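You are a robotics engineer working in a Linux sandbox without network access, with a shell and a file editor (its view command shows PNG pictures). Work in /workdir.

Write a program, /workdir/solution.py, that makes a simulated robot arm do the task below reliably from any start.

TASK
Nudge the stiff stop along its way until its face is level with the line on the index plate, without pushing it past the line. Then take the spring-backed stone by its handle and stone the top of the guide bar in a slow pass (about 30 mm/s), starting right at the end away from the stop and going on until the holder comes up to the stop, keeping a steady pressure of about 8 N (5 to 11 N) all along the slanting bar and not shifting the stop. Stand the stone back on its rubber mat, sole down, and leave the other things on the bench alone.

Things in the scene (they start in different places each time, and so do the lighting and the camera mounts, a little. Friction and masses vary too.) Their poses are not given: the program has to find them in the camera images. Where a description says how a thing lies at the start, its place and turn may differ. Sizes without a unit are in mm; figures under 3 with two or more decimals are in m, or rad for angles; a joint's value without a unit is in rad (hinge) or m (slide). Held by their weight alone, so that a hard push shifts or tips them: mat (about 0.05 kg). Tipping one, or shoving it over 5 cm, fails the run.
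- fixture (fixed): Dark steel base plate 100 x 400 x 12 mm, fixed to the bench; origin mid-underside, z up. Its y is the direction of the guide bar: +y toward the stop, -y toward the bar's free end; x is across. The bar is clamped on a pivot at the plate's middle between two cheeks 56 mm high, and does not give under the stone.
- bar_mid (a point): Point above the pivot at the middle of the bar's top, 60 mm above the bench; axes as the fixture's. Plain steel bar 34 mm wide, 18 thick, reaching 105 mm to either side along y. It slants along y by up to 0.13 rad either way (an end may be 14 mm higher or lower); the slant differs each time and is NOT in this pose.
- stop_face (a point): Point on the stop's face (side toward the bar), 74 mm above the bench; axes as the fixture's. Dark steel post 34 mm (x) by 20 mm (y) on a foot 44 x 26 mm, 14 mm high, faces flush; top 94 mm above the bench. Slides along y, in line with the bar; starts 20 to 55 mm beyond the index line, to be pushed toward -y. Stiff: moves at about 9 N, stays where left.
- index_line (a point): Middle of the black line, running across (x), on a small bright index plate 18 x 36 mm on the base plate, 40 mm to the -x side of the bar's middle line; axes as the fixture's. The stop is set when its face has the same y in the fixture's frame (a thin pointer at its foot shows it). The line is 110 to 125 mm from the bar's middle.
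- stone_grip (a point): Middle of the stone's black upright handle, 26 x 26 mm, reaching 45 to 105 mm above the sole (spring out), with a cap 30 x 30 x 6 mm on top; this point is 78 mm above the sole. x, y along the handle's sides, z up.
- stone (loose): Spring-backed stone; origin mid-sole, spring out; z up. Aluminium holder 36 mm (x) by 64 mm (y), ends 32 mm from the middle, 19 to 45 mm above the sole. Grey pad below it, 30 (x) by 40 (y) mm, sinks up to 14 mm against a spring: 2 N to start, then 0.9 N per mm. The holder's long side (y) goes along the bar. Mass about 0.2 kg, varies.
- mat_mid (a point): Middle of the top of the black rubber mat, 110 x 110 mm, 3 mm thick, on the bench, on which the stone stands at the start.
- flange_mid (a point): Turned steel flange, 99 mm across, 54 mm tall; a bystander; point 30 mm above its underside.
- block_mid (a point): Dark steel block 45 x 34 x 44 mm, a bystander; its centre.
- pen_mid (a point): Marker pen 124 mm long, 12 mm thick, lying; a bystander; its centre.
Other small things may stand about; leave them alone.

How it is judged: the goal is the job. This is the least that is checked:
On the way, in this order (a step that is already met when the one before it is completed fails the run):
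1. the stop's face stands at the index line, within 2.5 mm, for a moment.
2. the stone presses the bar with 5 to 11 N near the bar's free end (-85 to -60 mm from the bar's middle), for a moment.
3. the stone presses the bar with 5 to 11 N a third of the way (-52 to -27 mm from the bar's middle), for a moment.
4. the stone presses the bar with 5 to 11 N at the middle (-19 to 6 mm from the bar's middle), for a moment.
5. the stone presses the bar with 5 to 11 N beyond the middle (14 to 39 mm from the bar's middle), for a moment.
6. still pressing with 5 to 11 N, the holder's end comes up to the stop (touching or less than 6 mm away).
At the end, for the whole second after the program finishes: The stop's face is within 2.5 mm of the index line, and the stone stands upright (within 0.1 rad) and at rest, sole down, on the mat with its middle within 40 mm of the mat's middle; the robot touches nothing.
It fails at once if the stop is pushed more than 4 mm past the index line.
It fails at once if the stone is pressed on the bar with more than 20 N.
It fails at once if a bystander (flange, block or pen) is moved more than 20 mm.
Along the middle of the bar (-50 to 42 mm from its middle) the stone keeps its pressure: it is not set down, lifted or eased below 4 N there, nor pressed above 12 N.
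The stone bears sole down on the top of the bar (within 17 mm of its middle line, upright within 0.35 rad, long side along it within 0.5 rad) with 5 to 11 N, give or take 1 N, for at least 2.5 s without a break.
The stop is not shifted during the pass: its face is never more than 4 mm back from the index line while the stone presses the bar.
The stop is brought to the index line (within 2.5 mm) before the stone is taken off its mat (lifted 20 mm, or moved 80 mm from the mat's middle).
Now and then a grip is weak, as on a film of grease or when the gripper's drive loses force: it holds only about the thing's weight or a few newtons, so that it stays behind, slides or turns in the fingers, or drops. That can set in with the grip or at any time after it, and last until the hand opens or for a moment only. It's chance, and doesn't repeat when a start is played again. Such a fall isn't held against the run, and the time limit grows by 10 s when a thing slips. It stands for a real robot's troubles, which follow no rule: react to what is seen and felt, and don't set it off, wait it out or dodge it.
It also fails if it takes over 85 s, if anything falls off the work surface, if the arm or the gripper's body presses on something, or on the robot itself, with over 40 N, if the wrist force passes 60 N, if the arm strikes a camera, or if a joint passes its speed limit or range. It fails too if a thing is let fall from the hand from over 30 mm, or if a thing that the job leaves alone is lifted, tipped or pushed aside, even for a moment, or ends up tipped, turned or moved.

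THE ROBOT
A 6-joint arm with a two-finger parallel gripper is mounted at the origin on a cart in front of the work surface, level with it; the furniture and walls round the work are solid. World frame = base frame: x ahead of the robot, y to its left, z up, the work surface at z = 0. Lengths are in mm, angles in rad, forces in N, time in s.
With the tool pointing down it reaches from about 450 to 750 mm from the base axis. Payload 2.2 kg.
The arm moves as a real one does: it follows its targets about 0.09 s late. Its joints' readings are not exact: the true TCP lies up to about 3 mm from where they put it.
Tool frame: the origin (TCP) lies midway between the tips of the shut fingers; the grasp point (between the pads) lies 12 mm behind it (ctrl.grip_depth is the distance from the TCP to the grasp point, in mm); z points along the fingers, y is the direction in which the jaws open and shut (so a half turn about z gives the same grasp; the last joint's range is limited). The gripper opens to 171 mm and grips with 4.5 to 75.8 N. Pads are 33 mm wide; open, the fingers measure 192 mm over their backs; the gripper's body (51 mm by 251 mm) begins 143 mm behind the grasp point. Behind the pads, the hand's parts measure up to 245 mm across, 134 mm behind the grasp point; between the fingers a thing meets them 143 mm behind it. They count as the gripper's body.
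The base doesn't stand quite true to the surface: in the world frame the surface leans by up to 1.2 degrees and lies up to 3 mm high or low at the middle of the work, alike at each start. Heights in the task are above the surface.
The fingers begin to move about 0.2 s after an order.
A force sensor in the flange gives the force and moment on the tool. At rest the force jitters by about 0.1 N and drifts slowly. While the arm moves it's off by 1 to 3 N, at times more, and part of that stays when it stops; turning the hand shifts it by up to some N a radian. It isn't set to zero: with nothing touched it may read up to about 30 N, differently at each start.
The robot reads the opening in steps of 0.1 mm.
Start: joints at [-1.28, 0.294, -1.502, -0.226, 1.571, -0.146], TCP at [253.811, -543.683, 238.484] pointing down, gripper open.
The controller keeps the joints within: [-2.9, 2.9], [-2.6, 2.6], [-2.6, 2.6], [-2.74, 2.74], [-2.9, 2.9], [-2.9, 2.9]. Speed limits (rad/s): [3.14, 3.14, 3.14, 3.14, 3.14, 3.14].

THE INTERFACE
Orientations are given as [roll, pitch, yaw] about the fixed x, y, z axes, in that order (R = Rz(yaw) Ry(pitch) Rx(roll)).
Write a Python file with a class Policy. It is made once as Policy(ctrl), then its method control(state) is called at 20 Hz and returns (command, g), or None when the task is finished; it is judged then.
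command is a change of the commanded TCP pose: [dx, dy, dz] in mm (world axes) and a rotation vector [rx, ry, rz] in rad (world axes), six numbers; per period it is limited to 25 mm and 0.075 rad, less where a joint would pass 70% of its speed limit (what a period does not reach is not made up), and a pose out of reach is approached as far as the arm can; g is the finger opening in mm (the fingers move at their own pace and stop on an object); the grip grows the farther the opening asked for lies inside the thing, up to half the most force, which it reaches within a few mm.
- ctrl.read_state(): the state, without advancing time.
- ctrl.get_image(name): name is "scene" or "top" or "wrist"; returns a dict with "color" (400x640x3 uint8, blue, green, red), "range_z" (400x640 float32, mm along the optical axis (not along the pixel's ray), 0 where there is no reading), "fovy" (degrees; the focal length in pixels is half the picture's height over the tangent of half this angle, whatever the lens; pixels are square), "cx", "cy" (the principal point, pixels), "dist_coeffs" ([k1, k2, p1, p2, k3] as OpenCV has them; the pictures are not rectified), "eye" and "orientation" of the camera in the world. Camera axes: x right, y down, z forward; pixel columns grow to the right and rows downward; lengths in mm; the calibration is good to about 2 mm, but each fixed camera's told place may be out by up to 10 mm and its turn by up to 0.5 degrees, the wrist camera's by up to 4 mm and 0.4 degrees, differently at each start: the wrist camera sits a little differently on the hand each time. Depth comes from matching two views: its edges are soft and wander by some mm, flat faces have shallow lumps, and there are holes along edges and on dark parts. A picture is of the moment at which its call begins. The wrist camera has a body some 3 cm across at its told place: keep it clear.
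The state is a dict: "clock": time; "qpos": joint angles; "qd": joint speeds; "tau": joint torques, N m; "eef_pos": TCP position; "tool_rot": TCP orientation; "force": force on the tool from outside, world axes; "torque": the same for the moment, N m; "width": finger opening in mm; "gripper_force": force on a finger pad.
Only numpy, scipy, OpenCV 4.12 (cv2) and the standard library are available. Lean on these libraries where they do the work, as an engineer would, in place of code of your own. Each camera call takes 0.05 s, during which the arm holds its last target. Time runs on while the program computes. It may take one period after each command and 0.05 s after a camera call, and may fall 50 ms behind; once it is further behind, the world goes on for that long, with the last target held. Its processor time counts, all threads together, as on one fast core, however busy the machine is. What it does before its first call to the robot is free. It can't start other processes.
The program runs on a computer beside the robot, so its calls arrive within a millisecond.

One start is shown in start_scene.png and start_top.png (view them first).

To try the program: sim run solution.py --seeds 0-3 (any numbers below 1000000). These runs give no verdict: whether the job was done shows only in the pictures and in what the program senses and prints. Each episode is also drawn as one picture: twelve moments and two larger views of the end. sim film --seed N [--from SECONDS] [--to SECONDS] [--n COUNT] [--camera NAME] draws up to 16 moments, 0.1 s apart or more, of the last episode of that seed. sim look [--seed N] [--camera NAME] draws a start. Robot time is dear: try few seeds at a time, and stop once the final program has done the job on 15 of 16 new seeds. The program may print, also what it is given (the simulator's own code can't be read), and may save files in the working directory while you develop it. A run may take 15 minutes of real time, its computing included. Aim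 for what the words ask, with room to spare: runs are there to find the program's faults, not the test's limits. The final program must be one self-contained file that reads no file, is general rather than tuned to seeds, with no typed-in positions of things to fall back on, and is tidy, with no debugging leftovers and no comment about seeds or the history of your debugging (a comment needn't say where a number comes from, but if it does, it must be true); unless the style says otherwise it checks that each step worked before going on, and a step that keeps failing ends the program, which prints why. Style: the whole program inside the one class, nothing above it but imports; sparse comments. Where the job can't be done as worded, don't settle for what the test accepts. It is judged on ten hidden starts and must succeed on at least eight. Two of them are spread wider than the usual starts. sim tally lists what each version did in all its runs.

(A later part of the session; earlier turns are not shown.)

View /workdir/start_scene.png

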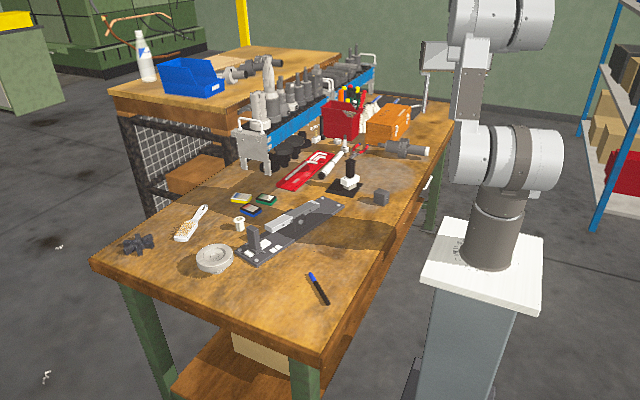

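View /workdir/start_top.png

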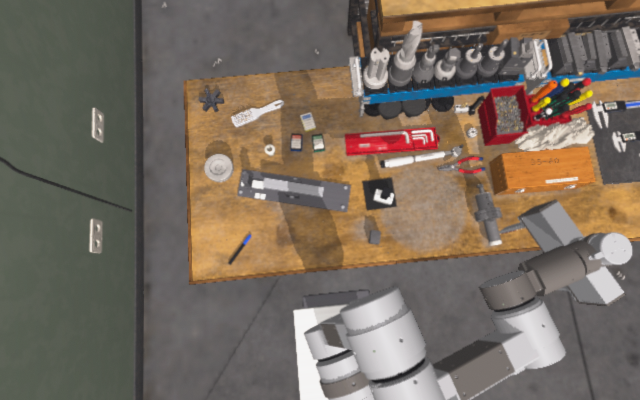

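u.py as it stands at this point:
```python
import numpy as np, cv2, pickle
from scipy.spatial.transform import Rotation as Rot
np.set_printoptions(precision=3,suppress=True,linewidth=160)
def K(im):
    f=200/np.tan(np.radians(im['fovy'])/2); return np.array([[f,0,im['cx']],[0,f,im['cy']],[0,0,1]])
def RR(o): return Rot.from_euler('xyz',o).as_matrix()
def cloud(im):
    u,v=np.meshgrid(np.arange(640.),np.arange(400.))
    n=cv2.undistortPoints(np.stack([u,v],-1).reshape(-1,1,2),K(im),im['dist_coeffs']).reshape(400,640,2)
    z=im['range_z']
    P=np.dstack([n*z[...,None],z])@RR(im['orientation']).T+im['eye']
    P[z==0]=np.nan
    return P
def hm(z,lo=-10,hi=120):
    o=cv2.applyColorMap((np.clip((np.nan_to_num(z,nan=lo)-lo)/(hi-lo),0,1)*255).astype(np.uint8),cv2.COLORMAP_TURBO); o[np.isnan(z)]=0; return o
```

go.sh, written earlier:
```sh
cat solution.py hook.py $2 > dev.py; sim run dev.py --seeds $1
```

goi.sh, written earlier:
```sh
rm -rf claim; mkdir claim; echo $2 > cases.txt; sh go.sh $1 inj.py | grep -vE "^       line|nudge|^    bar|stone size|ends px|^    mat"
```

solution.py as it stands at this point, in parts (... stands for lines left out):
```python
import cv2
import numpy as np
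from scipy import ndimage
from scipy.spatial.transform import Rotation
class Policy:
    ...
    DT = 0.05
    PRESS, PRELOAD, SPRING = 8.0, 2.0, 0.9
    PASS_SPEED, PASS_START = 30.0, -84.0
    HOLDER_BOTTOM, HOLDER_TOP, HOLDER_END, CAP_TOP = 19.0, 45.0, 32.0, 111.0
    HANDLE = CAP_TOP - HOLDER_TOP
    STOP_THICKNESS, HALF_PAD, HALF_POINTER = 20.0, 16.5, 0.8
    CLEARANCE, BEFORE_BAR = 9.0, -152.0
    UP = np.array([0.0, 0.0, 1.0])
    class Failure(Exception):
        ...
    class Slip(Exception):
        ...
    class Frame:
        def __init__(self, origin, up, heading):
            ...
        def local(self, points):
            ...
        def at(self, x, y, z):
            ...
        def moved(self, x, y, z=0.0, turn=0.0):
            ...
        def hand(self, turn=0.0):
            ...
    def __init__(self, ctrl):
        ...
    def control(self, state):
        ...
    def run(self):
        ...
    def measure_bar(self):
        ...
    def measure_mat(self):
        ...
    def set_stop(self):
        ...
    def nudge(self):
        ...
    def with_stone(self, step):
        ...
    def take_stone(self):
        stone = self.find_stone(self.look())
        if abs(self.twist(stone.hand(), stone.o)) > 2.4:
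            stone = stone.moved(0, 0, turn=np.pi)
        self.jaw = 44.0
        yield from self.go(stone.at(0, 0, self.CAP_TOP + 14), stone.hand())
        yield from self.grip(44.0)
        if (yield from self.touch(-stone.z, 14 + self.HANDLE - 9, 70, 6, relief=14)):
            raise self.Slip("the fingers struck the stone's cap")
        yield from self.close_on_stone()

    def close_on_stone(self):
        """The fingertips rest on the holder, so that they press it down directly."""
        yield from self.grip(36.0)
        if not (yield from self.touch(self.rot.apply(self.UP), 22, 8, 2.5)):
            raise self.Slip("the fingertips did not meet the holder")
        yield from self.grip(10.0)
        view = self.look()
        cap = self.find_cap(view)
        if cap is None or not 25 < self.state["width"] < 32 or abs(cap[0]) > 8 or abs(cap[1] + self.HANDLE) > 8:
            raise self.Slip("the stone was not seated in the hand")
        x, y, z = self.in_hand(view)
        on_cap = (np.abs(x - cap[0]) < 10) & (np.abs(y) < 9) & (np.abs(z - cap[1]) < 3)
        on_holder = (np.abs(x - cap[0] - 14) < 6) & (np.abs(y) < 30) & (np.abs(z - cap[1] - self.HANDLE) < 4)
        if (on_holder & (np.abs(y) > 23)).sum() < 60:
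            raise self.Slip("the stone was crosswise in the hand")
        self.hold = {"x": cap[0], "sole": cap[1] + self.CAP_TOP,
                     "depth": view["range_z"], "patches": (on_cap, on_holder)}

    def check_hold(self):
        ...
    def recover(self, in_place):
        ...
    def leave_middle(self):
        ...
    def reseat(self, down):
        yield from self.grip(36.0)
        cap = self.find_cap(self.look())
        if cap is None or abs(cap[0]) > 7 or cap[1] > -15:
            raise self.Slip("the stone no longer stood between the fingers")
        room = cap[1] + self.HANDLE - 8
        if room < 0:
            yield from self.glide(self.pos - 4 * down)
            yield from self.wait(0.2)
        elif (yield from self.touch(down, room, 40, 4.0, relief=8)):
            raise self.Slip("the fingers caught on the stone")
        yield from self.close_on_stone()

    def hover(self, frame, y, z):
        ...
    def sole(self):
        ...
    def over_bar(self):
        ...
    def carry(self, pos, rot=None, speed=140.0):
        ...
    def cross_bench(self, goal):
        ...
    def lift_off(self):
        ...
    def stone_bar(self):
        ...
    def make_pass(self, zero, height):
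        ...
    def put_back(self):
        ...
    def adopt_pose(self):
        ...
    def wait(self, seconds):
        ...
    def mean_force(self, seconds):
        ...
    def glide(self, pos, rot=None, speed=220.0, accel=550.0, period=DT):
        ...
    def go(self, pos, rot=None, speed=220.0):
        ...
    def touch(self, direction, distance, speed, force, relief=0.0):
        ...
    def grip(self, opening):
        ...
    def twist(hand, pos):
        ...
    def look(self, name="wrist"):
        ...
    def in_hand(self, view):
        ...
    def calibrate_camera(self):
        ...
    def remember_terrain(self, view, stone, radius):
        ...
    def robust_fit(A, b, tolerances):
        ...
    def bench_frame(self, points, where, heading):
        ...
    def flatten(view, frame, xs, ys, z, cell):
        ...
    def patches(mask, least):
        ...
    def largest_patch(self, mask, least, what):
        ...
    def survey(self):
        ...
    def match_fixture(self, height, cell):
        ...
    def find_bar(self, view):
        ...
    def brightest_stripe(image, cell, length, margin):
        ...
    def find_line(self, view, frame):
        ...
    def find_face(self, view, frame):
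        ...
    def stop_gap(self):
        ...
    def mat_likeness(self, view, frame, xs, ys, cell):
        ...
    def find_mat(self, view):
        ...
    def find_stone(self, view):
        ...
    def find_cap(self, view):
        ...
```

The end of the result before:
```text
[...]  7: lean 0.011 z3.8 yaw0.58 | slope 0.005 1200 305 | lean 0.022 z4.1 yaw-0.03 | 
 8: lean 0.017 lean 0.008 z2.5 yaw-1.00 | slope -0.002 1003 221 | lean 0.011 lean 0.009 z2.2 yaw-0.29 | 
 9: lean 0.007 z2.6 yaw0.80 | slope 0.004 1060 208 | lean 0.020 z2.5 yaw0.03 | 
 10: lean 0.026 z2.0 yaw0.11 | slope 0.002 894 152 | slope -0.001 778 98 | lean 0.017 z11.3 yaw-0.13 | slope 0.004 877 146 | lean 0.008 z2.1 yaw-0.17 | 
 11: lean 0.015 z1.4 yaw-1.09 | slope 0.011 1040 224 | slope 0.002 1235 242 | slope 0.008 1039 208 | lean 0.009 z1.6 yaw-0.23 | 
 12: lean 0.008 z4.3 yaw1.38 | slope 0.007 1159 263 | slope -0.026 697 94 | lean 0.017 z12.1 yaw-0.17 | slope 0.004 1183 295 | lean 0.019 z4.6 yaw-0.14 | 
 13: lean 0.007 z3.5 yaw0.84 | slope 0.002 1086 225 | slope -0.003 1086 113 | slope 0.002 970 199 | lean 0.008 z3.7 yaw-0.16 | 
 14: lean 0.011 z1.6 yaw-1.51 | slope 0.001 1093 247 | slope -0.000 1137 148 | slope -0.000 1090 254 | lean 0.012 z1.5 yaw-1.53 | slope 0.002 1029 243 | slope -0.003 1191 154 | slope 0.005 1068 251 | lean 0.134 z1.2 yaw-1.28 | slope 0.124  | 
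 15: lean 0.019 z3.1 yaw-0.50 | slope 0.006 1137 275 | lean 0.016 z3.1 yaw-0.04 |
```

```bash
cd /workdir; sh go.sh 104; sh goi.sh 22 "E" | grep -v "^     \[\|^    \[\["; python3 - <<'E'
from u import *
import glob
log,ims,fr=pickle.load(open('d/r17.pkl','rb'));o,R=fr['bar'];t0=[l['clock'] for l in log if 'lift_off' in l['tag']][0]
for l in log[::3]:
    if t0<l['clock']<t0+5: print('%.1f'%l['clock'],l['tag'][-30:],(l['eef_pos']-o)@R,(l['force']-log[0]['force'])@R)
E
```

```text
seed 104: ran (76.66 s, 0.81 s of it while the program computed)
  peaks (forces smoothed over 0.04 s; joint_speed as a share of its limit): {'wrist_N': 13.54, 'joint_speed': 0.52}
  printed:
    The stop stands +0.3 mm from the line
    Stoned the bar with 7.2 to 8.6 N; met the stop +0.9 mm from where it was seen
    [[  48.56   28.8    37.9  1702.      2.16    2.16 1071.      1.59    1.42]
     [  48.66   28.8    37.9  1737.      2.19    2.19 1071.      1.41    1.17]
     [  48.76   28.8    37.9  1703.      2.18    2.18 1075.      1.47    1.17]
     [  48.86   28.8    37.9  1677.      2.18    2.18 1058.      1.5     1.2 ]
     [  48.96   28.8    37.9  1717.      2.2     2.2  1074.      1.45    1.21]
     [  49.06   28.8    37.9  1714.      2.18    2.18 1074.      1.53    1.3 ]
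     [  49.16   28.8    37.9  1714.      2.22    2.22 1064.      1.43    1.13]
     [  49.26   28.8    37.9  1716.      2.22    2.22 1076.      1.52    1.29]
     [  49.36   28.8    37.9  1712.      2.34    2.34 1074.      1.53    1.41]
     [  49.46   28.8    37.9  1709.      2.44    2.44 1072.      1.68    1.61]
     [  49.56   28.8    37.9  1742.      2.42    2.42 1074.      1.61    1.49]
     [  49.66   28.8    37.9  1745.      2.56    2.56 1073.      1.67    1.5 ]]
    At 49.7 s the stone slipped
    [[  49.16   28.8    37.9  1714.      2.22    2.22 1064.      1.43    1.13]
     [  49.26   28.8    37.9  1716.      2.22    2.22 1076.      1.52    1.29]
     [  49.36   28.8    37.9  1712.      2.34    2.34 1074.      1.53    1.41]
     [  49.46   28.8    37.9  1709.      2.44    2.44 1072.      1.68    1.61]
     [  49.56   28.8    37.9  1742.      2.42    2.42 1074.      1.61    1.49]
     [  49.66   28.8    37.9  1745.      2.56    2.56 1073.      1.67    1.5 ]
     [  54.46   28.8    38.09 1704.      0.62    0.08 1072.      0.74    0.08]
     [  54.56   28.8    39.77 1702.      0.62    0.1  1077.      0.77   -0.08]
     [  54.66   29.04   18.04 1707.      0.63    0.15 1072.      0.76   -0.33]
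     [  54.76   28.8    38.06 1692.      2.42    2.42 1079.      1.42    1.23]
     [  54.86   28.8    37.9  1685.      2.47    2.47 1073.      1.43    1.35]
     [  54.96   28.8    37.9  1711.      2.52    2.52 1076.      1.58    1.45]]
    At 55.0 s the stone slipped
    The stone stands 1 mm from the mat's middle
    The stop stands +0.1 mm from the line
    [  26.71   28.8    18.04 1659.      0.58   -0.07 1050.      0.64   -0.41] [  68.66   29.04   39.77 1764.      2.56    2.56 1169.      1.68    1.61] [  45.51   28.8    37.9  1733.5     0.63    0.07 1077.      0.8     0.06]
    saved 16 t 75.3083
seed 104 drawn, picture: /workdir/pics/film_53_104.png
1 run
seed 22: ran (68.03 s, 1.12 s of it while the program computed)
  peaks (forces smoothed over 0.04 s; joint_speed as a share of its limit): {'wrist_N': 13.74, 'joint_speed': 0.48}
  printed:
    CASE E
    The stop stands +0.0 mm from the line
    Stoned the bar with 7.1 to 8.4 N; met the stop +0.2 mm from where it was seen
    inject 47.0833 [-0.59 11.13 61.31]
    At 47.4 s the stone slipped
    The stone stands 1 mm from the mat's middle
    The stop stands +0.1 mm from the line
    [  27.28   28.8     0.11 1065.      0.56   -0.12  956.      0.67   -0.46] [  59.58   29.77   40.23 1496.      4.02    4.02  990.      2.98    2.95] [  46.78   28.8    38.14 1288.      0.61   -0.    966.      0.76   -0.12]
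    saved 17 t 66.5833
seed 22 drawn, picture: /workdir/pics/film_54_22.png
1 run
45.5 _stone/put_back/lift_off/carry [-1.93  84.631 38.683] [1.658 0.456 5.333]
45.8 _stone/put_back/lift_off/carry [-3.291 81.62  46.304] [ 2.158 -0.556 -1.653]
46.1 with_stone/put_back/carry [-0.968 79.965 62.216] [ 1.289 -0.88  -1.384]
46.4 with_stone/put_back/carry [-0.956 75.748 63.349] [ 2.152 -0.741 -1.874]
46.7 with_stone/put_back/carry [-0.684 55.607 62.925] [ 1.953 -2.145 -1.924]
47.0 with_stone/put_back/carry [-0.605 23.551 61.762] [ 1.611 -2.423 -2.329]
47.3 with_stone/put_back/carry [ -0.619 -15.526  60.245] [ 2.332 -2.744 -1.975]
47.5 one/recover/leave_middle/glide [ -0.036 -44.859  59.833] [ 1.738 -1.466 -0.311]
47.7 one/recover/leave_middle/glide [ -0.207 -47.591  59.654] [2.093 0.871 1.145]
47.8 one/recover/leave_middle/glide [ -0.553 -58.122  59.316] [1.759 0.178 1.041]
48.0 one/recover/leave_middle/glide [ -0.621 -68.223  59.213] [1.734 0.339 0.817]
48.1 with_stone/recover/wait [ -0.641 -71.82   59.159] [1.012 0.131 1.296]
48.3 with_stone/recover/wait [ -0.783 -71.785  59.058] [1.207 0.436 1.298]
48.4 stone/recover/touch/mean_force [ -0.794 -71.746  59.038] [1.434 0.311 1.343]
48.6 with_stone/recover/touch [ -0.79  -71.74   59.048] [0.89  0.261 0.838]
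48.7 with_stone/recover/touch [ -0.026 -71.769  58.116] [1.061 0.051 1.966]
48.9 with_stone/recover/touch [ -0.61  -71.601  53.251] [1.805 0.641 2.136]
49.0 with_stone/recover/touch [ -0.793 -71.641  49.158] [1.961 0.709 1.105]
49.2 with_stone/recover/touch [ -0.749 -71.71   45.451] [1.718 0.178 0.643]
49.3 with_stone/recover/touch [ -0.416 -71.711  42.061] [0.487 0.4   3.784]
49.5 with_stone/recover/touch/glide [  0.109 -71.725  38.967] [0.176 0.797 6.628]
49.6 with_stone/recover/reseat/grip [ -0.218 -71.822  38.943] [1.947 0.291 5.816]
49.8 with_stone/recover/reseat/grip [ -0.316 -71.803  40.08 ] [ 1.592 -0.105  5.734]
49.9 with_stone/recover/reseat/grip [ -0.54  -71.978  39.897] [ 2.195 -0.13   4.631]
50.1 with_stone/recover/reseat/grip [ -0.596 -72.285  40.024] [ 3.181 -0.612  4.276]
50.3 ith_stone/recover/reseat/glide [ -0.704 -72.264  40.198] [ 3.054 -0.609  3.9  ]
```

```bash
cd /workdir; python3 - <<'E'
from u import *
log,ims,fr=pickle.load(open('d/r16.pkl','rb'));o,R=fr['bar']
a=np.array(fr['notes']);print(a[::6][:,[0,1,2,5,8]])
last=38
for i,l in enumerate(log):
    if 44.5<l['clock']<46.6 or 53.6<l['clock']<55.2 or (26.7<l['clock']<49 and abs(l['gripper_force']-38.5)>2.5): print('%.2f'%l['clock'],l['tag'][-30:],(l['eef_pos']-o)@R,(l['force']-log[0]['force'])@R,l['width'],'%.1f'%l['gripper_force'])
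for r in range(3,18):
    log,ims,fr=pickle.load(open(f'd/r{r}.pkl','rb'));g=[l['gripper_force'] for l in log if l['tag'].endswith(('carry','make_pass'))];print(r,'%.1f'%min(g),end='; ')
E
```

```text
[[26.708 28.798 38.575  0.015  0.14 ]
 [27.308 28.798 38.172  0.024 -0.155]
 [27.908 28.798 38.166  0.012 -0.098]
 [28.508 28.798 38.099  0.002  0.01 ]
 [29.108 28.798 38.08  -0.009  0.027]
 [29.708 28.798 38.074 -0.021 -0.156]
 [30.308 28.798 37.903  0.135  0.116]
 [30.908 28.798 37.901  0.211  0.142]
 [31.508 28.798 37.899  0.243 -0.201]
 [32.108 28.798 37.9    0.232  0.202]
 [32.708 28.798 37.901  0.441  0.172]
 [34.058 28.798 37.9    0.398  0.325]
 [44.658 28.798 37.9    0.027 -0.222]
 [45.258 28.798 37.899  0.034 -0.087]
 [45.858 28.798 37.898  0.233 -0.103]
 [46.458 28.798 37.897  1.471  0.806]
 [47.058 28.798 37.898  2.208  1.373]
 [47.658 28.798 37.9    2.156  1.266]
 [48.258 28.798 37.9    2.196  1.37 ]
 [48.858 28.798 37.899  2.18   1.204]
 [49.458 28.798 37.898  2.441  1.608]
 [54.758 28.798 38.058  2.421  1.226]
 [65.758 28.798 38.106 -0.009  0.06 ]
 [66.358 28.798 38.139  0.014 -0.049]
 [66.958 28.798 38.028  0.089  0.109]
 [67.558 28.798 38.059  0.055  0.045]
 [68.158 28.798 38.102  0.032  0.005]]
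43.41 stone/stone_bar/make_pass/wait [-0.905 94.125 39.227] [-1.03  -2.239  5.641] 28.798000000000002 41.2
43.46 stone/stone_bar/make_pass/wait [-0.882 94.203 39.202] [-1.69  -2.479  6.122] 28.798000000000002 41.6
43.51 stone/stone_bar/make_pass/wait [-0.874 94.266 39.203] [-1.518 -2.63   6.454] 28.798000000000002 42.0
43.56 stone/stone_bar/make_pass/wait [-0.838 94.307 39.269] [-1.43  -2.965  6.468] 28.798000000000002 42.0
43.61 stone/stone_bar/make_pass/wait [-0.837 94.268 39.234] [-1.428 -2.879  6.173] 28.798000000000002 42.0
43.66 stone/stone_bar/make_pass/wait [-0.857 94.309 39.248] [-1.344 -2.849  6.031] 28.798000000000002 42.0
43.71 tone/stone_bar/make_pass/glide [-0.858 94.267 39.21 ] [-1.554 -2.713  6.334] 28.798000000000002 42.0
43.76 tone/stone_bar/make_pass/glide [-0.825 94.308 39.275] [-1.56  -2.665  6.462] 28.798000000000002 42.0
43.81 tone/stone_bar/make_pass/glide [-0.843 94.286 39.244] [-1.275 -2.988  6.341] 28.798000000000002 42.0
43.86 tone/stone_bar/make_pass/glide [-0.842 94.315 39.257] [-1.342 -2.531  6.315] 28.798000000000002 42.0
43.91 tone/stone_bar/make_pass/glide [-0.843 94.274 39.214] [-1.661 -1.724  5.887] 28.798000000000002 42.1
44.56 _stone/put_back/lift_off/carry [-2.288 87.998 46.601] [-0.258  0.895 -1.451] 28.798000000000002 37.9
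44.66 _stone/put_back/lift_off/carry [-1.917 87.122 51.714] [-0.038  0.771 -1.614] 28.798000000000002 37.9
44.76 _stone/put_back/lift_off/carry [-0.464 86.803 57.654] [ 0.084  1.04  -1.94 ] 28.798000000000002 37.9
44.86 with_stone/put_back/carry [-0.042 86.475 61.406] [-0.515  0.735 -1.677] 28.798000000000002 37.9
44.96 with_stone/put_back/carry [ 0.015 86.307 62.759] [-0.514  1.876 -2.012] 28.798000000000002 37.9
45.06 with_stone/put_back/carry [ 0.308 85.31  62.862] [-0.649  1.597 -2.478] 28.798000000000002 37.9
45.16 with_stone/put_back/carry [ 0.05  82.177 62.443] [-0.181  0.713 -2.483] 28.798000000000002 37.9
45.26 with_stone/put_back/carry [-0.059 77.305 62.132] [ 0.028  0.917 -2.164] 28.798000000000002 37.9
45.36 with_stone/put_back/carry [ 0.177 70.901 62.18 ] [ 0.665  0.005 -2.531] 28.798000000000002 37.9
45.46 with_stone/put_back/carry [ 0.26  62.976 62.   ] [ 0.21   0.233 -2.097] 28.798000000000002 37.9
45.56 with_stone/put_back/carry [ 0.322 53.759 61.713] [ 0.337  0.409 -1.733] 28.798000000000002 38.1
45.66 with_stone/put_back/carry [ 0.366 43.421 61.366] [-0.091 -0.682 -2.596] 28.798000000000002 38.3
45.76 with_stone/put_back/carry [ 0.364 32.122 60.893] [ 0.671 -0.628 -3.169] 28.798000000000002 38.1
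45.86 with_stone/put_back/carry [ 0.422 20.023 60.528] [ 0.377 -1.319 -1.683] 28.798000000000002 37.9
45.96 with_stone/put_back/carry [ 0.415  7.257 60.039] [ 0.919 -1.05  -2.564] 28.798000000000002 37.9
46.06 with_stone/put_back/carry [ 0.417 -5.974 59.534] [ 0.71  -1.23  -2.393] 28.798000000000002 37.9
46.16 with_stone/put_back/carry [  0.389 -19.51   59.01 ] [ 0.565 -2.026 -2.222] 28.798000000000002 37.9
46.26 with_stone/put_back/carry [  0.417 -33.25   58.525] [ 0.636 -2.471 -1.996] 28.798000000000002 37.9
46.36 with_stone/put_back/carry [  0.344 -46.945  57.95 ] [ 0.625 -2.9   -1.931] 28.798000000000002 37.9
46.46 with_stone/put_back/carry [  0.353 -60.488  57.458] [-0.156 -2.101 -1.879] 28.798000000000002 37.9
46.56 with_stone/put_back/carry [  0.291 -73.71   56.908] [ 0.478 -2.456 -2.501] 28.798000000000002 37.9
53.61 er/reseat/close_on_stone/touch [ -22.67  -262.091    2.726] [-0.973  1.668  0.624] 36.058 0.5
53.66 er/reseat/close_on_stone/touch [ -22.716 -262.159    2.311] [-0.968  1.304  0.906] 36.058 0.6
53.71 er/reseat/close_on_stone/touch [ -22.671 -262.148    1.969] [-0.995  0.736  1.328] 36.058 0.8
53.76 er/reseat/close_on_stone/touch [ -22.644 -262.208    1.6  ] [-0.947  1.195  1.747] 36.058 0.9
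53.81 er/reseat/close_on_stone/touch [ -22.626 -262.233    1.226] [-1.48   1.207  2.332] 36.058 1.1
53.86 er/reseat/close_on_stone/touch [ -22.576 -262.258    0.884] [-1.592  0.954  2.85 ] 36.058 1.3
53.91 ver/reseat/close_on_stone/grip [ -22.604 -262.3      0.468] [-1.519  1.072  3.491] 36.058 1.4
53.96 ver/reseat/close_on_stone/grip [ -22.616 -262.339    0.092] [-1.386  0.952  3.706] 36.058 1.6
54.01 ver/reseat/close_on_stone/grip [ -22.622 -262.319   -0.162] [-1.258  1.216  3.729] 36.058 1.7
54.06 ver/reseat/close_on_stone/grip [ -22.61  -262.337   -0.205] [-1.226  0.835  4.105] 36.058 1.7
54.11 ver/reseat/close_on_stone/grip [ -22.575 -262.342   -0.164] [-1.572  1.141  4.184] 36.058 1.7
54.16 ver/reseat/close_on_stone/grip [ -22.31  -262.191   -0.049] [-1.075  1.777  3.05 ] 33.275 1.7
54.21 ver/reseat/close_on_stone/grip [ -22.187 -261.822   -0.052] [-0.904  0.98   3.45 ] 28.798000000000002 38.3
54.26 ver/reseat/close_on_stone/grip [ -22.217 -261.826   -0.091] [-0.651  0.846  3.501] 28.798000000000002 38.2
54.31 ver/reseat/close_on_stone/grip [ -22.192 -261.82    -0.072] [-0.496  0.964  3.354] 28.798000000000002 38.2
54.36 one/put_back/cross_bench/carry [ -22.21  -261.836   -0.075] [-0.025  0.72   3.288] 28.798000000000002 38.1
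54.46 one/put_back/cross_bench/carry [ -22.195 -261.832   -0.05 ] [-0.009  0.866  3.214] 28.798000000000002 38.1
54.56 one/put_back/cross_bench/carry [ -22.684 -261.524    0.316] [0.72  0.767 3.891] 28.798000000000002 39.8
54.66 one/put_back/cross_bench/carry [ -24.118 -260.716    2.047] [0.11  0.275 1.113] 29.04 18.0
54.76 one/put_back/cross_bench/carry [ -24.407 -260.016    5.674] [-1.031  1.277 -2.015] 28.798000000000002 38.1
54.86 one/put_back/cross_bench/carry [ -23.843 -260.095   10.134] [ 0.074  1.106 -2.615] 28.798000000000002 37.9
54.96 with_stone/recover/wait [ -22.856 -260.335   14.09 ] [-0.799  0.787 -2.181] 28.798000000000002 37.9
55.06 with_stone/recover/wait [ -22.73  -260.311   15.494] [-0.116  1.19  -2.059] 28.798000000000002 37.9
55.11 with_stone/recover/wait [ -22.856 -260.316   15.443] [-0.597  1.085 -2.118] 28.798000000000002 37.9
55.16 with_stone/recover/wait [ -23.03  -260.268   15.276] [-0.627  1.082 -2.655] 28.798000000000002 37.9
3 39.6; 4 37.9; 5 37.8; 6 37.9; 7 37.8; 8 37.5; 9 37.9; 10 37.7; 11 37.9; 12 37.9; 13 0.6; 14 38.0; 15 37.9; 16 18.0; 17 37.8;
```

```bash
cd /workdir; python3 - <<'E'
s=open('solution.py').read()
def rep(a,b):
    global s
    assert s.count(a)==1,(a,s.count(a)); s=s.replace(a,b)
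rep('''        yield from self.grip(36.0)
        cap = self.find_cap(self.look())
''','''        yield from self.grip(44.0)
        cap = self.find_cap(self.look())
''')
rep('''        room = cap[1] + self.HANDLE - 8
        if room < 0:
            yield from self.glide(self.pos - 4 * down)
            yield from self.wait(0.2)
''','''        room = cap[1] + self.HANDLE - 10
        if room < 0:
            yield from self.glide(self.pos + room * down)
''')
open('solution.py','w').write(s)
E
sim run solution.py --seeds 200-207 | grep -v drawn
```

```text
seed 200: ran (55.22 s, 1.12 s of it while the program computed)
  peaks (forces smoothed over 0.04 s; joint_speed as a share of its limit): {'wrist_N': 14.0, 'joint_speed': 0.55}
  printed:
    The stop stands +0.0 mm from the line
    Stoned the bar with 7.2 to 8.4 N; met the stop -1.3 mm from where it was seen
    The stone stands 1 mm from the mat's middle
    The stop stands +0.0 mm from the line
seed 201: ran (66.73 s, 1.13 s of it while the program computed)
  peaks (forces smoothed over 0.04 s; joint_speed as a share of its limit): {'wrist_N': 13.72, 'joint_speed': 0.53}
  printed:
    The stop stands -0.2 mm from the line
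    At 28.3 s the stone slipped
    Stoned the bar with 7.3 to 8.7 N; met the stop +0.2 mm from where it was seen
    The stone stands 2 mm from the mat's middle
    The stop stands -0.1 mm from the line
seed 202: ran (60.7 s, 1.1 s of it while the program computed)
  peaks (forces smoothed over 0.04 s; joint_speed as a share of its limit): {'wrist_N': 14.0, 'joint_speed': 0.52}
  printed:
    The stop stands +0.2 mm from the line
    Stoned the bar with 7.0 to 8.4 N; met the stop +0.2 mm from where it was seen
    The stone stands 2 mm from the mat's middle
    The stop stands +0.1 mm from the line
seed 203: ran (57.64 s, 1.14 s of it while the program computed)
  peaks (forces smoothed over 0.04 s; joint_speed as a share of its limit): {'wrist_N': 13.49, 'joint_speed': 0.51}
  printed:
    The stop stands -0.0 mm from the line
    Stoned the bar with 7.3 to 8.4 N; met the stop +0.2 mm from where it was seen
    The stone stands 1 mm from the mat's middle
    The stop stands +0.1 mm from the line
seed 204: ran (58.36 s, 1.21 s of it while the program computed)
  peaks (forces smoothed over 0.04 s; joint_speed as a share of its limit): {'wrist_N': 13.82, 'joint_speed': 0.53}
  printed:
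    The stop stands -0.1 mm from the line
    Stoned the bar with 7.1 to 8.6 N; met the stop -0.6 mm from where it was seen
    The stone stands 2 mm from the mat's middle
    The stop stands +0.1 mm from the line
seed 205: ran (59.05 s, 1.2 s of it while the program computed)
  peaks (forces smoothed over 0.04 s; joint_speed as a share of its limit): {'wrist_N': 14.14, 'joint_speed': 0.53}
  printed:
    The stop stands +0.2 mm from the line
    Stoned the bar with 7.4 to 8.6 N; met the stop +0.9 mm from where it was seen
    The stone stands 1 mm from the mat's middle
    The stop stands +0.1 mm from the line
seed 206: ran (58.16 s, 1.21 s of it while the program computed)
  peaks (forces smoothed over 0.04 s; joint_speed as a share of its limit): {'wrist_N': 13.23, 'joint_speed': 0.54}
  printed:
    The stop stands +0.1 mm from the line
    Stoned the bar with 7.1 to 9.1 N; met the stop -0.1 mm from where it was seen
    The stone stands 1 mm from the mat's middle
    The stop stands +0.1 mm from the line
seed 207: ran (57.53 s, 0.97 s of it while the program computed)
  peaks (forces smoothed over 0.04 s; joint_speed as a share of its limit): {'wrist_N': 13.9, 'joint_speed': 0.53}
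  printed:
    The stop stands -0.1 mm from the line
    Stoned the bar with 6.6 to 8.4 N; met the stop -0.7 mm from where it was seen
    The stone stands 2 mm from the mat's middle
    The stop stands +0.0 mm from the line
8 run
```

```bash
cd /workdir; sim run solution.py --seeds 208-215 | grep -v drawn; python3 - <<'E'
import cv2,numpy as np,glob
o=[]
for s in range(200,216):
    f=sorted(glob.glob(f'pics/film_*_{s}.png'))[-1];im=cv2.imread(f)[675:]
    a=im[80:280,190:370];b=cv2.resize(im[120:350,720:1120],(348,200));t=np.hstack([a,b]);cv2.putText(t,str(s),(4,20),0,.7,(0,255,255),2);o.append(t)
o+=[o[0]*0]*2
cv2.imwrite('m.png',np.vstack([np.hstack(o[i:i+3]) for i in range(0,18,3)]))
E
```

View /workdir/m.png

```text
seed 208: ran (61.76 s, 1.11 s of it while the program computed)
  peaks (forces smoothed over 0.04 s; joint_speed as a share of its limit): {'wrist_N': 14.12, 'joint_speed': 0.52}
  printed:
    The stop stands +0.1 mm from the line
    Stoned the bar with 7.4 to 8.5 N; met the stop +0.9 mm from where it was seen
    The stone stands 1 mm from the mat's middle
    The stop stands +0.2 mm from the line
seed 209: ran (60.69 s, 1.09 s of it while the program computed)
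  peaks (forces smoothed over 0.04 s; joint_speed as a share of its limit): {'wrist_N': 13.92, 'joint_speed': 0.51}
  printed:
    The stop stands +0.3 mm from the line
    Stoned the bar with 7.4 to 8.8 N; met the stop -0.4 mm from where it was seen
    The stone stands 1 mm from the mat's middle
    The stop stands +0.2 mm from the line
seed 210: ran (56.66 s, 1.11 s of it while the program computed)
  peaks (forces smoothed over 0.04 s; joint_speed as a share of its limit): {'wrist_N': 13.87, 'joint_speed': 0.57}
  printed:
    The stop stands -0.3 mm from the line
    Stoned the bar with 7.4 to 8.4 N; met the stop +0.0 mm from where it was seen
    The stone stands 2 mm from the mat's middle
    The stop stands -0.0 mm from the line
seed 211: ran (61.33 s, 1.13 s of it while the program computed)
  peaks (forces smoothed over 0.04 s; joint_speed as a share of its limit): {'wrist_N': 14.3, 'joint_speed': 0.49}
  printed:
    The stop stands +0.0 mm from the line
    Stoned the bar with 7.5 to 8.6 N; met the stop +0.1 mm from where it was seen
    The stone stands 1 mm from the mat's middle
    The stop stands +0.1 mm from the line
seed 212: ran (58.24 s, 0.94 s of it while the program computed)
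  peaks (forces smoothed over 0.04 s; joint_speed as a share of its limit): {'wrist_N': 13.11, 'joint_speed': 0.54}
  printed:
    The stop stands +0.0 mm from the line
    Stoned the bar with 7.1 to 8.7 N; met the stop +1.0 mm from where it was seen
    The stone stands 2 mm from the mat's middle
    The stop stands -0.3 mm from the line
seed 213: ran (60.16 s, 1.16 s of it while the program computed)
  peaks (forces smoothed over 0.04 s; joint_speed as a share of its limit): {'wrist_N': 14.37, 'joint_speed': 0.6}
  printed:
    The stop stands -0.3 mm from the line
    Stoned the bar with 7.4 to 9.1 N; met the stop +0.2 mm from where it was seen
    The stone stands 2 mm from the mat's middle
    The stop stands -0.1 mm from the line
seed 214: ran (57.88 s, 1.08 s of it while the program computed)
  peaks (forces smoothed over 0.04 s; joint_speed as a share of its limit): {'wrist_N': 13.21, 'joint_speed': 0.57}
  printed:
    The stop stands -0.4 mm from the line
    Stoned the bar with 7.1 to 8.6 N; met the stop +1.0 mm from where it was seen
    The stone stands 2 mm from the mat's middle
    The stop stands -0.2 mm from the line
seed 215: ran (58.71 s, 1.06 s of it while the program computed)
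  peaks (forces smoothed over 0.04 s; joint_speed as a share of its limit): {'wrist_N': 13.52, 'joint_speed': 0.53}
  printed:
    The stop stands +0.2 mm from the line
    Stoned the bar with 7.5 to 8.8 N; met the stop -0.9 mm from where it was seen
    The stone stands 2 mm from the mat's middle
    The stop stands +0.1 mm from the line
8 run
```

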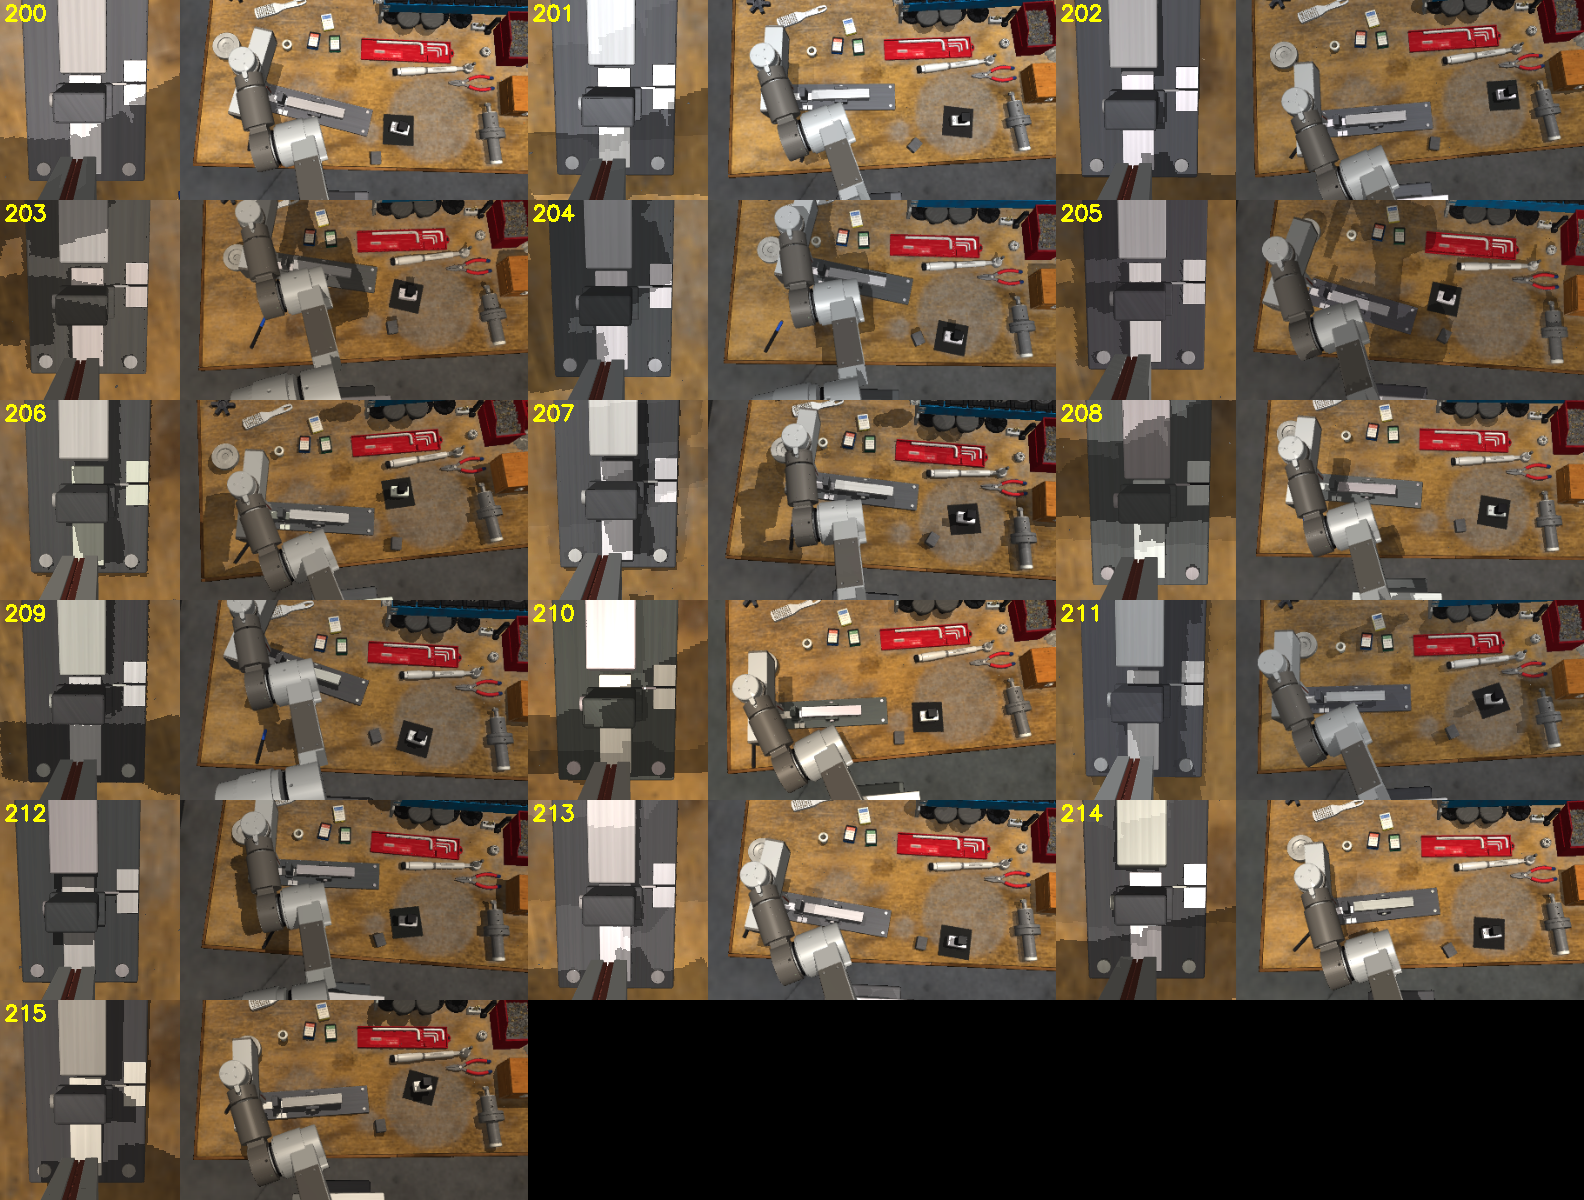

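```bash
cd /workdir; sim film --seed 201 --from 27.5 --to 35 --n 12 --camera wrist | awk '{print $2}' | xargs -I{} cp {} m.png; sim tally; grep -n "#\|print(" solution.py; mkdir -p dev_files; mv e?.py t?.py u.py kin.py show.py hook.py inj.py dev.py old1.py sol_t.py go.sh goi.sh cases.txt top.txt top d claim m2.png m_*.png dev_files/; ls
```

View /workdir/m.png

```text
versions 1-1: 1 runs
version 2, e1.py: 1 runs, on seeds 1; peak wrist force 2 N, highest fall 0 mm, largest shift of a thing to be left alone 0 mm
version 3, dev.py: 1 runs, on seeds 2; peak wrist force 14 N, highest fall 0 mm, largest shift of a thing to be left alone 0 mm
version 4, dev.py: 3 runs, on seeds 3-5; peak wrist force 14 N, highest fall 0 mm, largest shift of a thing to be left alone 0 mm
version 5, e2.py: 24 runs, on seeds 6-29; peak wrist force 0 N, highest fall 0 mm, largest shift of a thing to be left alone 0 mm
version 6, dev.py: 4 runs, on seeds 9,19-20,26; peak wrist force 14 N, highest fall 0 mm, largest shift of a thing to be left alone 0 mm
version 7, dev.py: 4 runs, on seeds 6,8,12,18; peak wrist force 44 N, highest fall 23 mm, largest shift of a thing to be left alone 0 mm
version 8, dev.py: 4 runs, on seeds 6,17,23,29; peak wrist force 14 N, highest fall 34 mm, largest shift of a thing to be left alone 0 mm
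version 9, solution.py: 8 runs, on seeds 100-107; peak wrist force 14 N, highest fall 0 mm, largest shift of a thing to be left alone 0 mm
version 10, dev.py: 2 runs, on seeds 101,104; peak wrist force 14 N, highest fall 0 mm, largest shift of a thing to be left alone 0 mm
version 11, dev.py: 1 runs, on seeds 104; peak wrist force 14 N, highest fall 0 mm, largest shift of a thing to be left alone 0 mm
version 12, dev.py: 1 runs, on seeds 22; peak wrist force 14 N, highest fall 0 mm, largest shift of a thing to be left alone 0 mm
version 13, solution.py as it stands: 16 runs, on seeds 200-215; peak wrist force 14 N, highest fall 0 mm, largest shift of a thing to be left alone 0 mm
74:            print(f"Gave up: {why}")
90:            print("No time left to look at the stop again")
92:    # Measuring and setting the stop
133:                print(f"The stop stands {gap:+.1f} mm from the line")
160:    # Holding the stone
169:                print(f"At {self.state['clock']:.1f} s {what}")
225:                    print(f"At {self.state['clock']:.1f} s {what}")
280:    # Stoning
331:        print(f"Stoned the bar with {felt.min():.1f} to {felt.max():.1f} N; "
334:            print("The pressure read outside 5 to 11 N during the pass")
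354:        print(f"The stone stands {np.hypot(x, y):.0f} mm from the mat's middle")
356:    # Motion
429:    # Vision
648:            # The cap may hide one end of the holder, hence the mirrored points.
dev_files
m.png
pics
solution.py
start_scene.png
start_top.png
```

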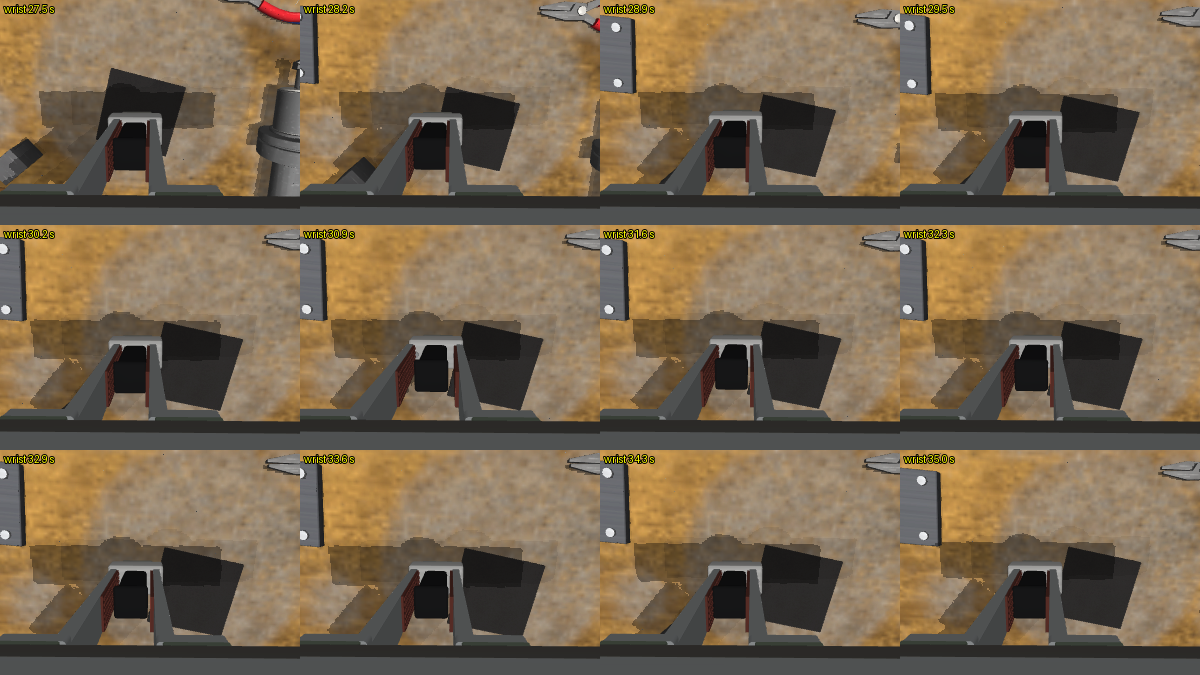

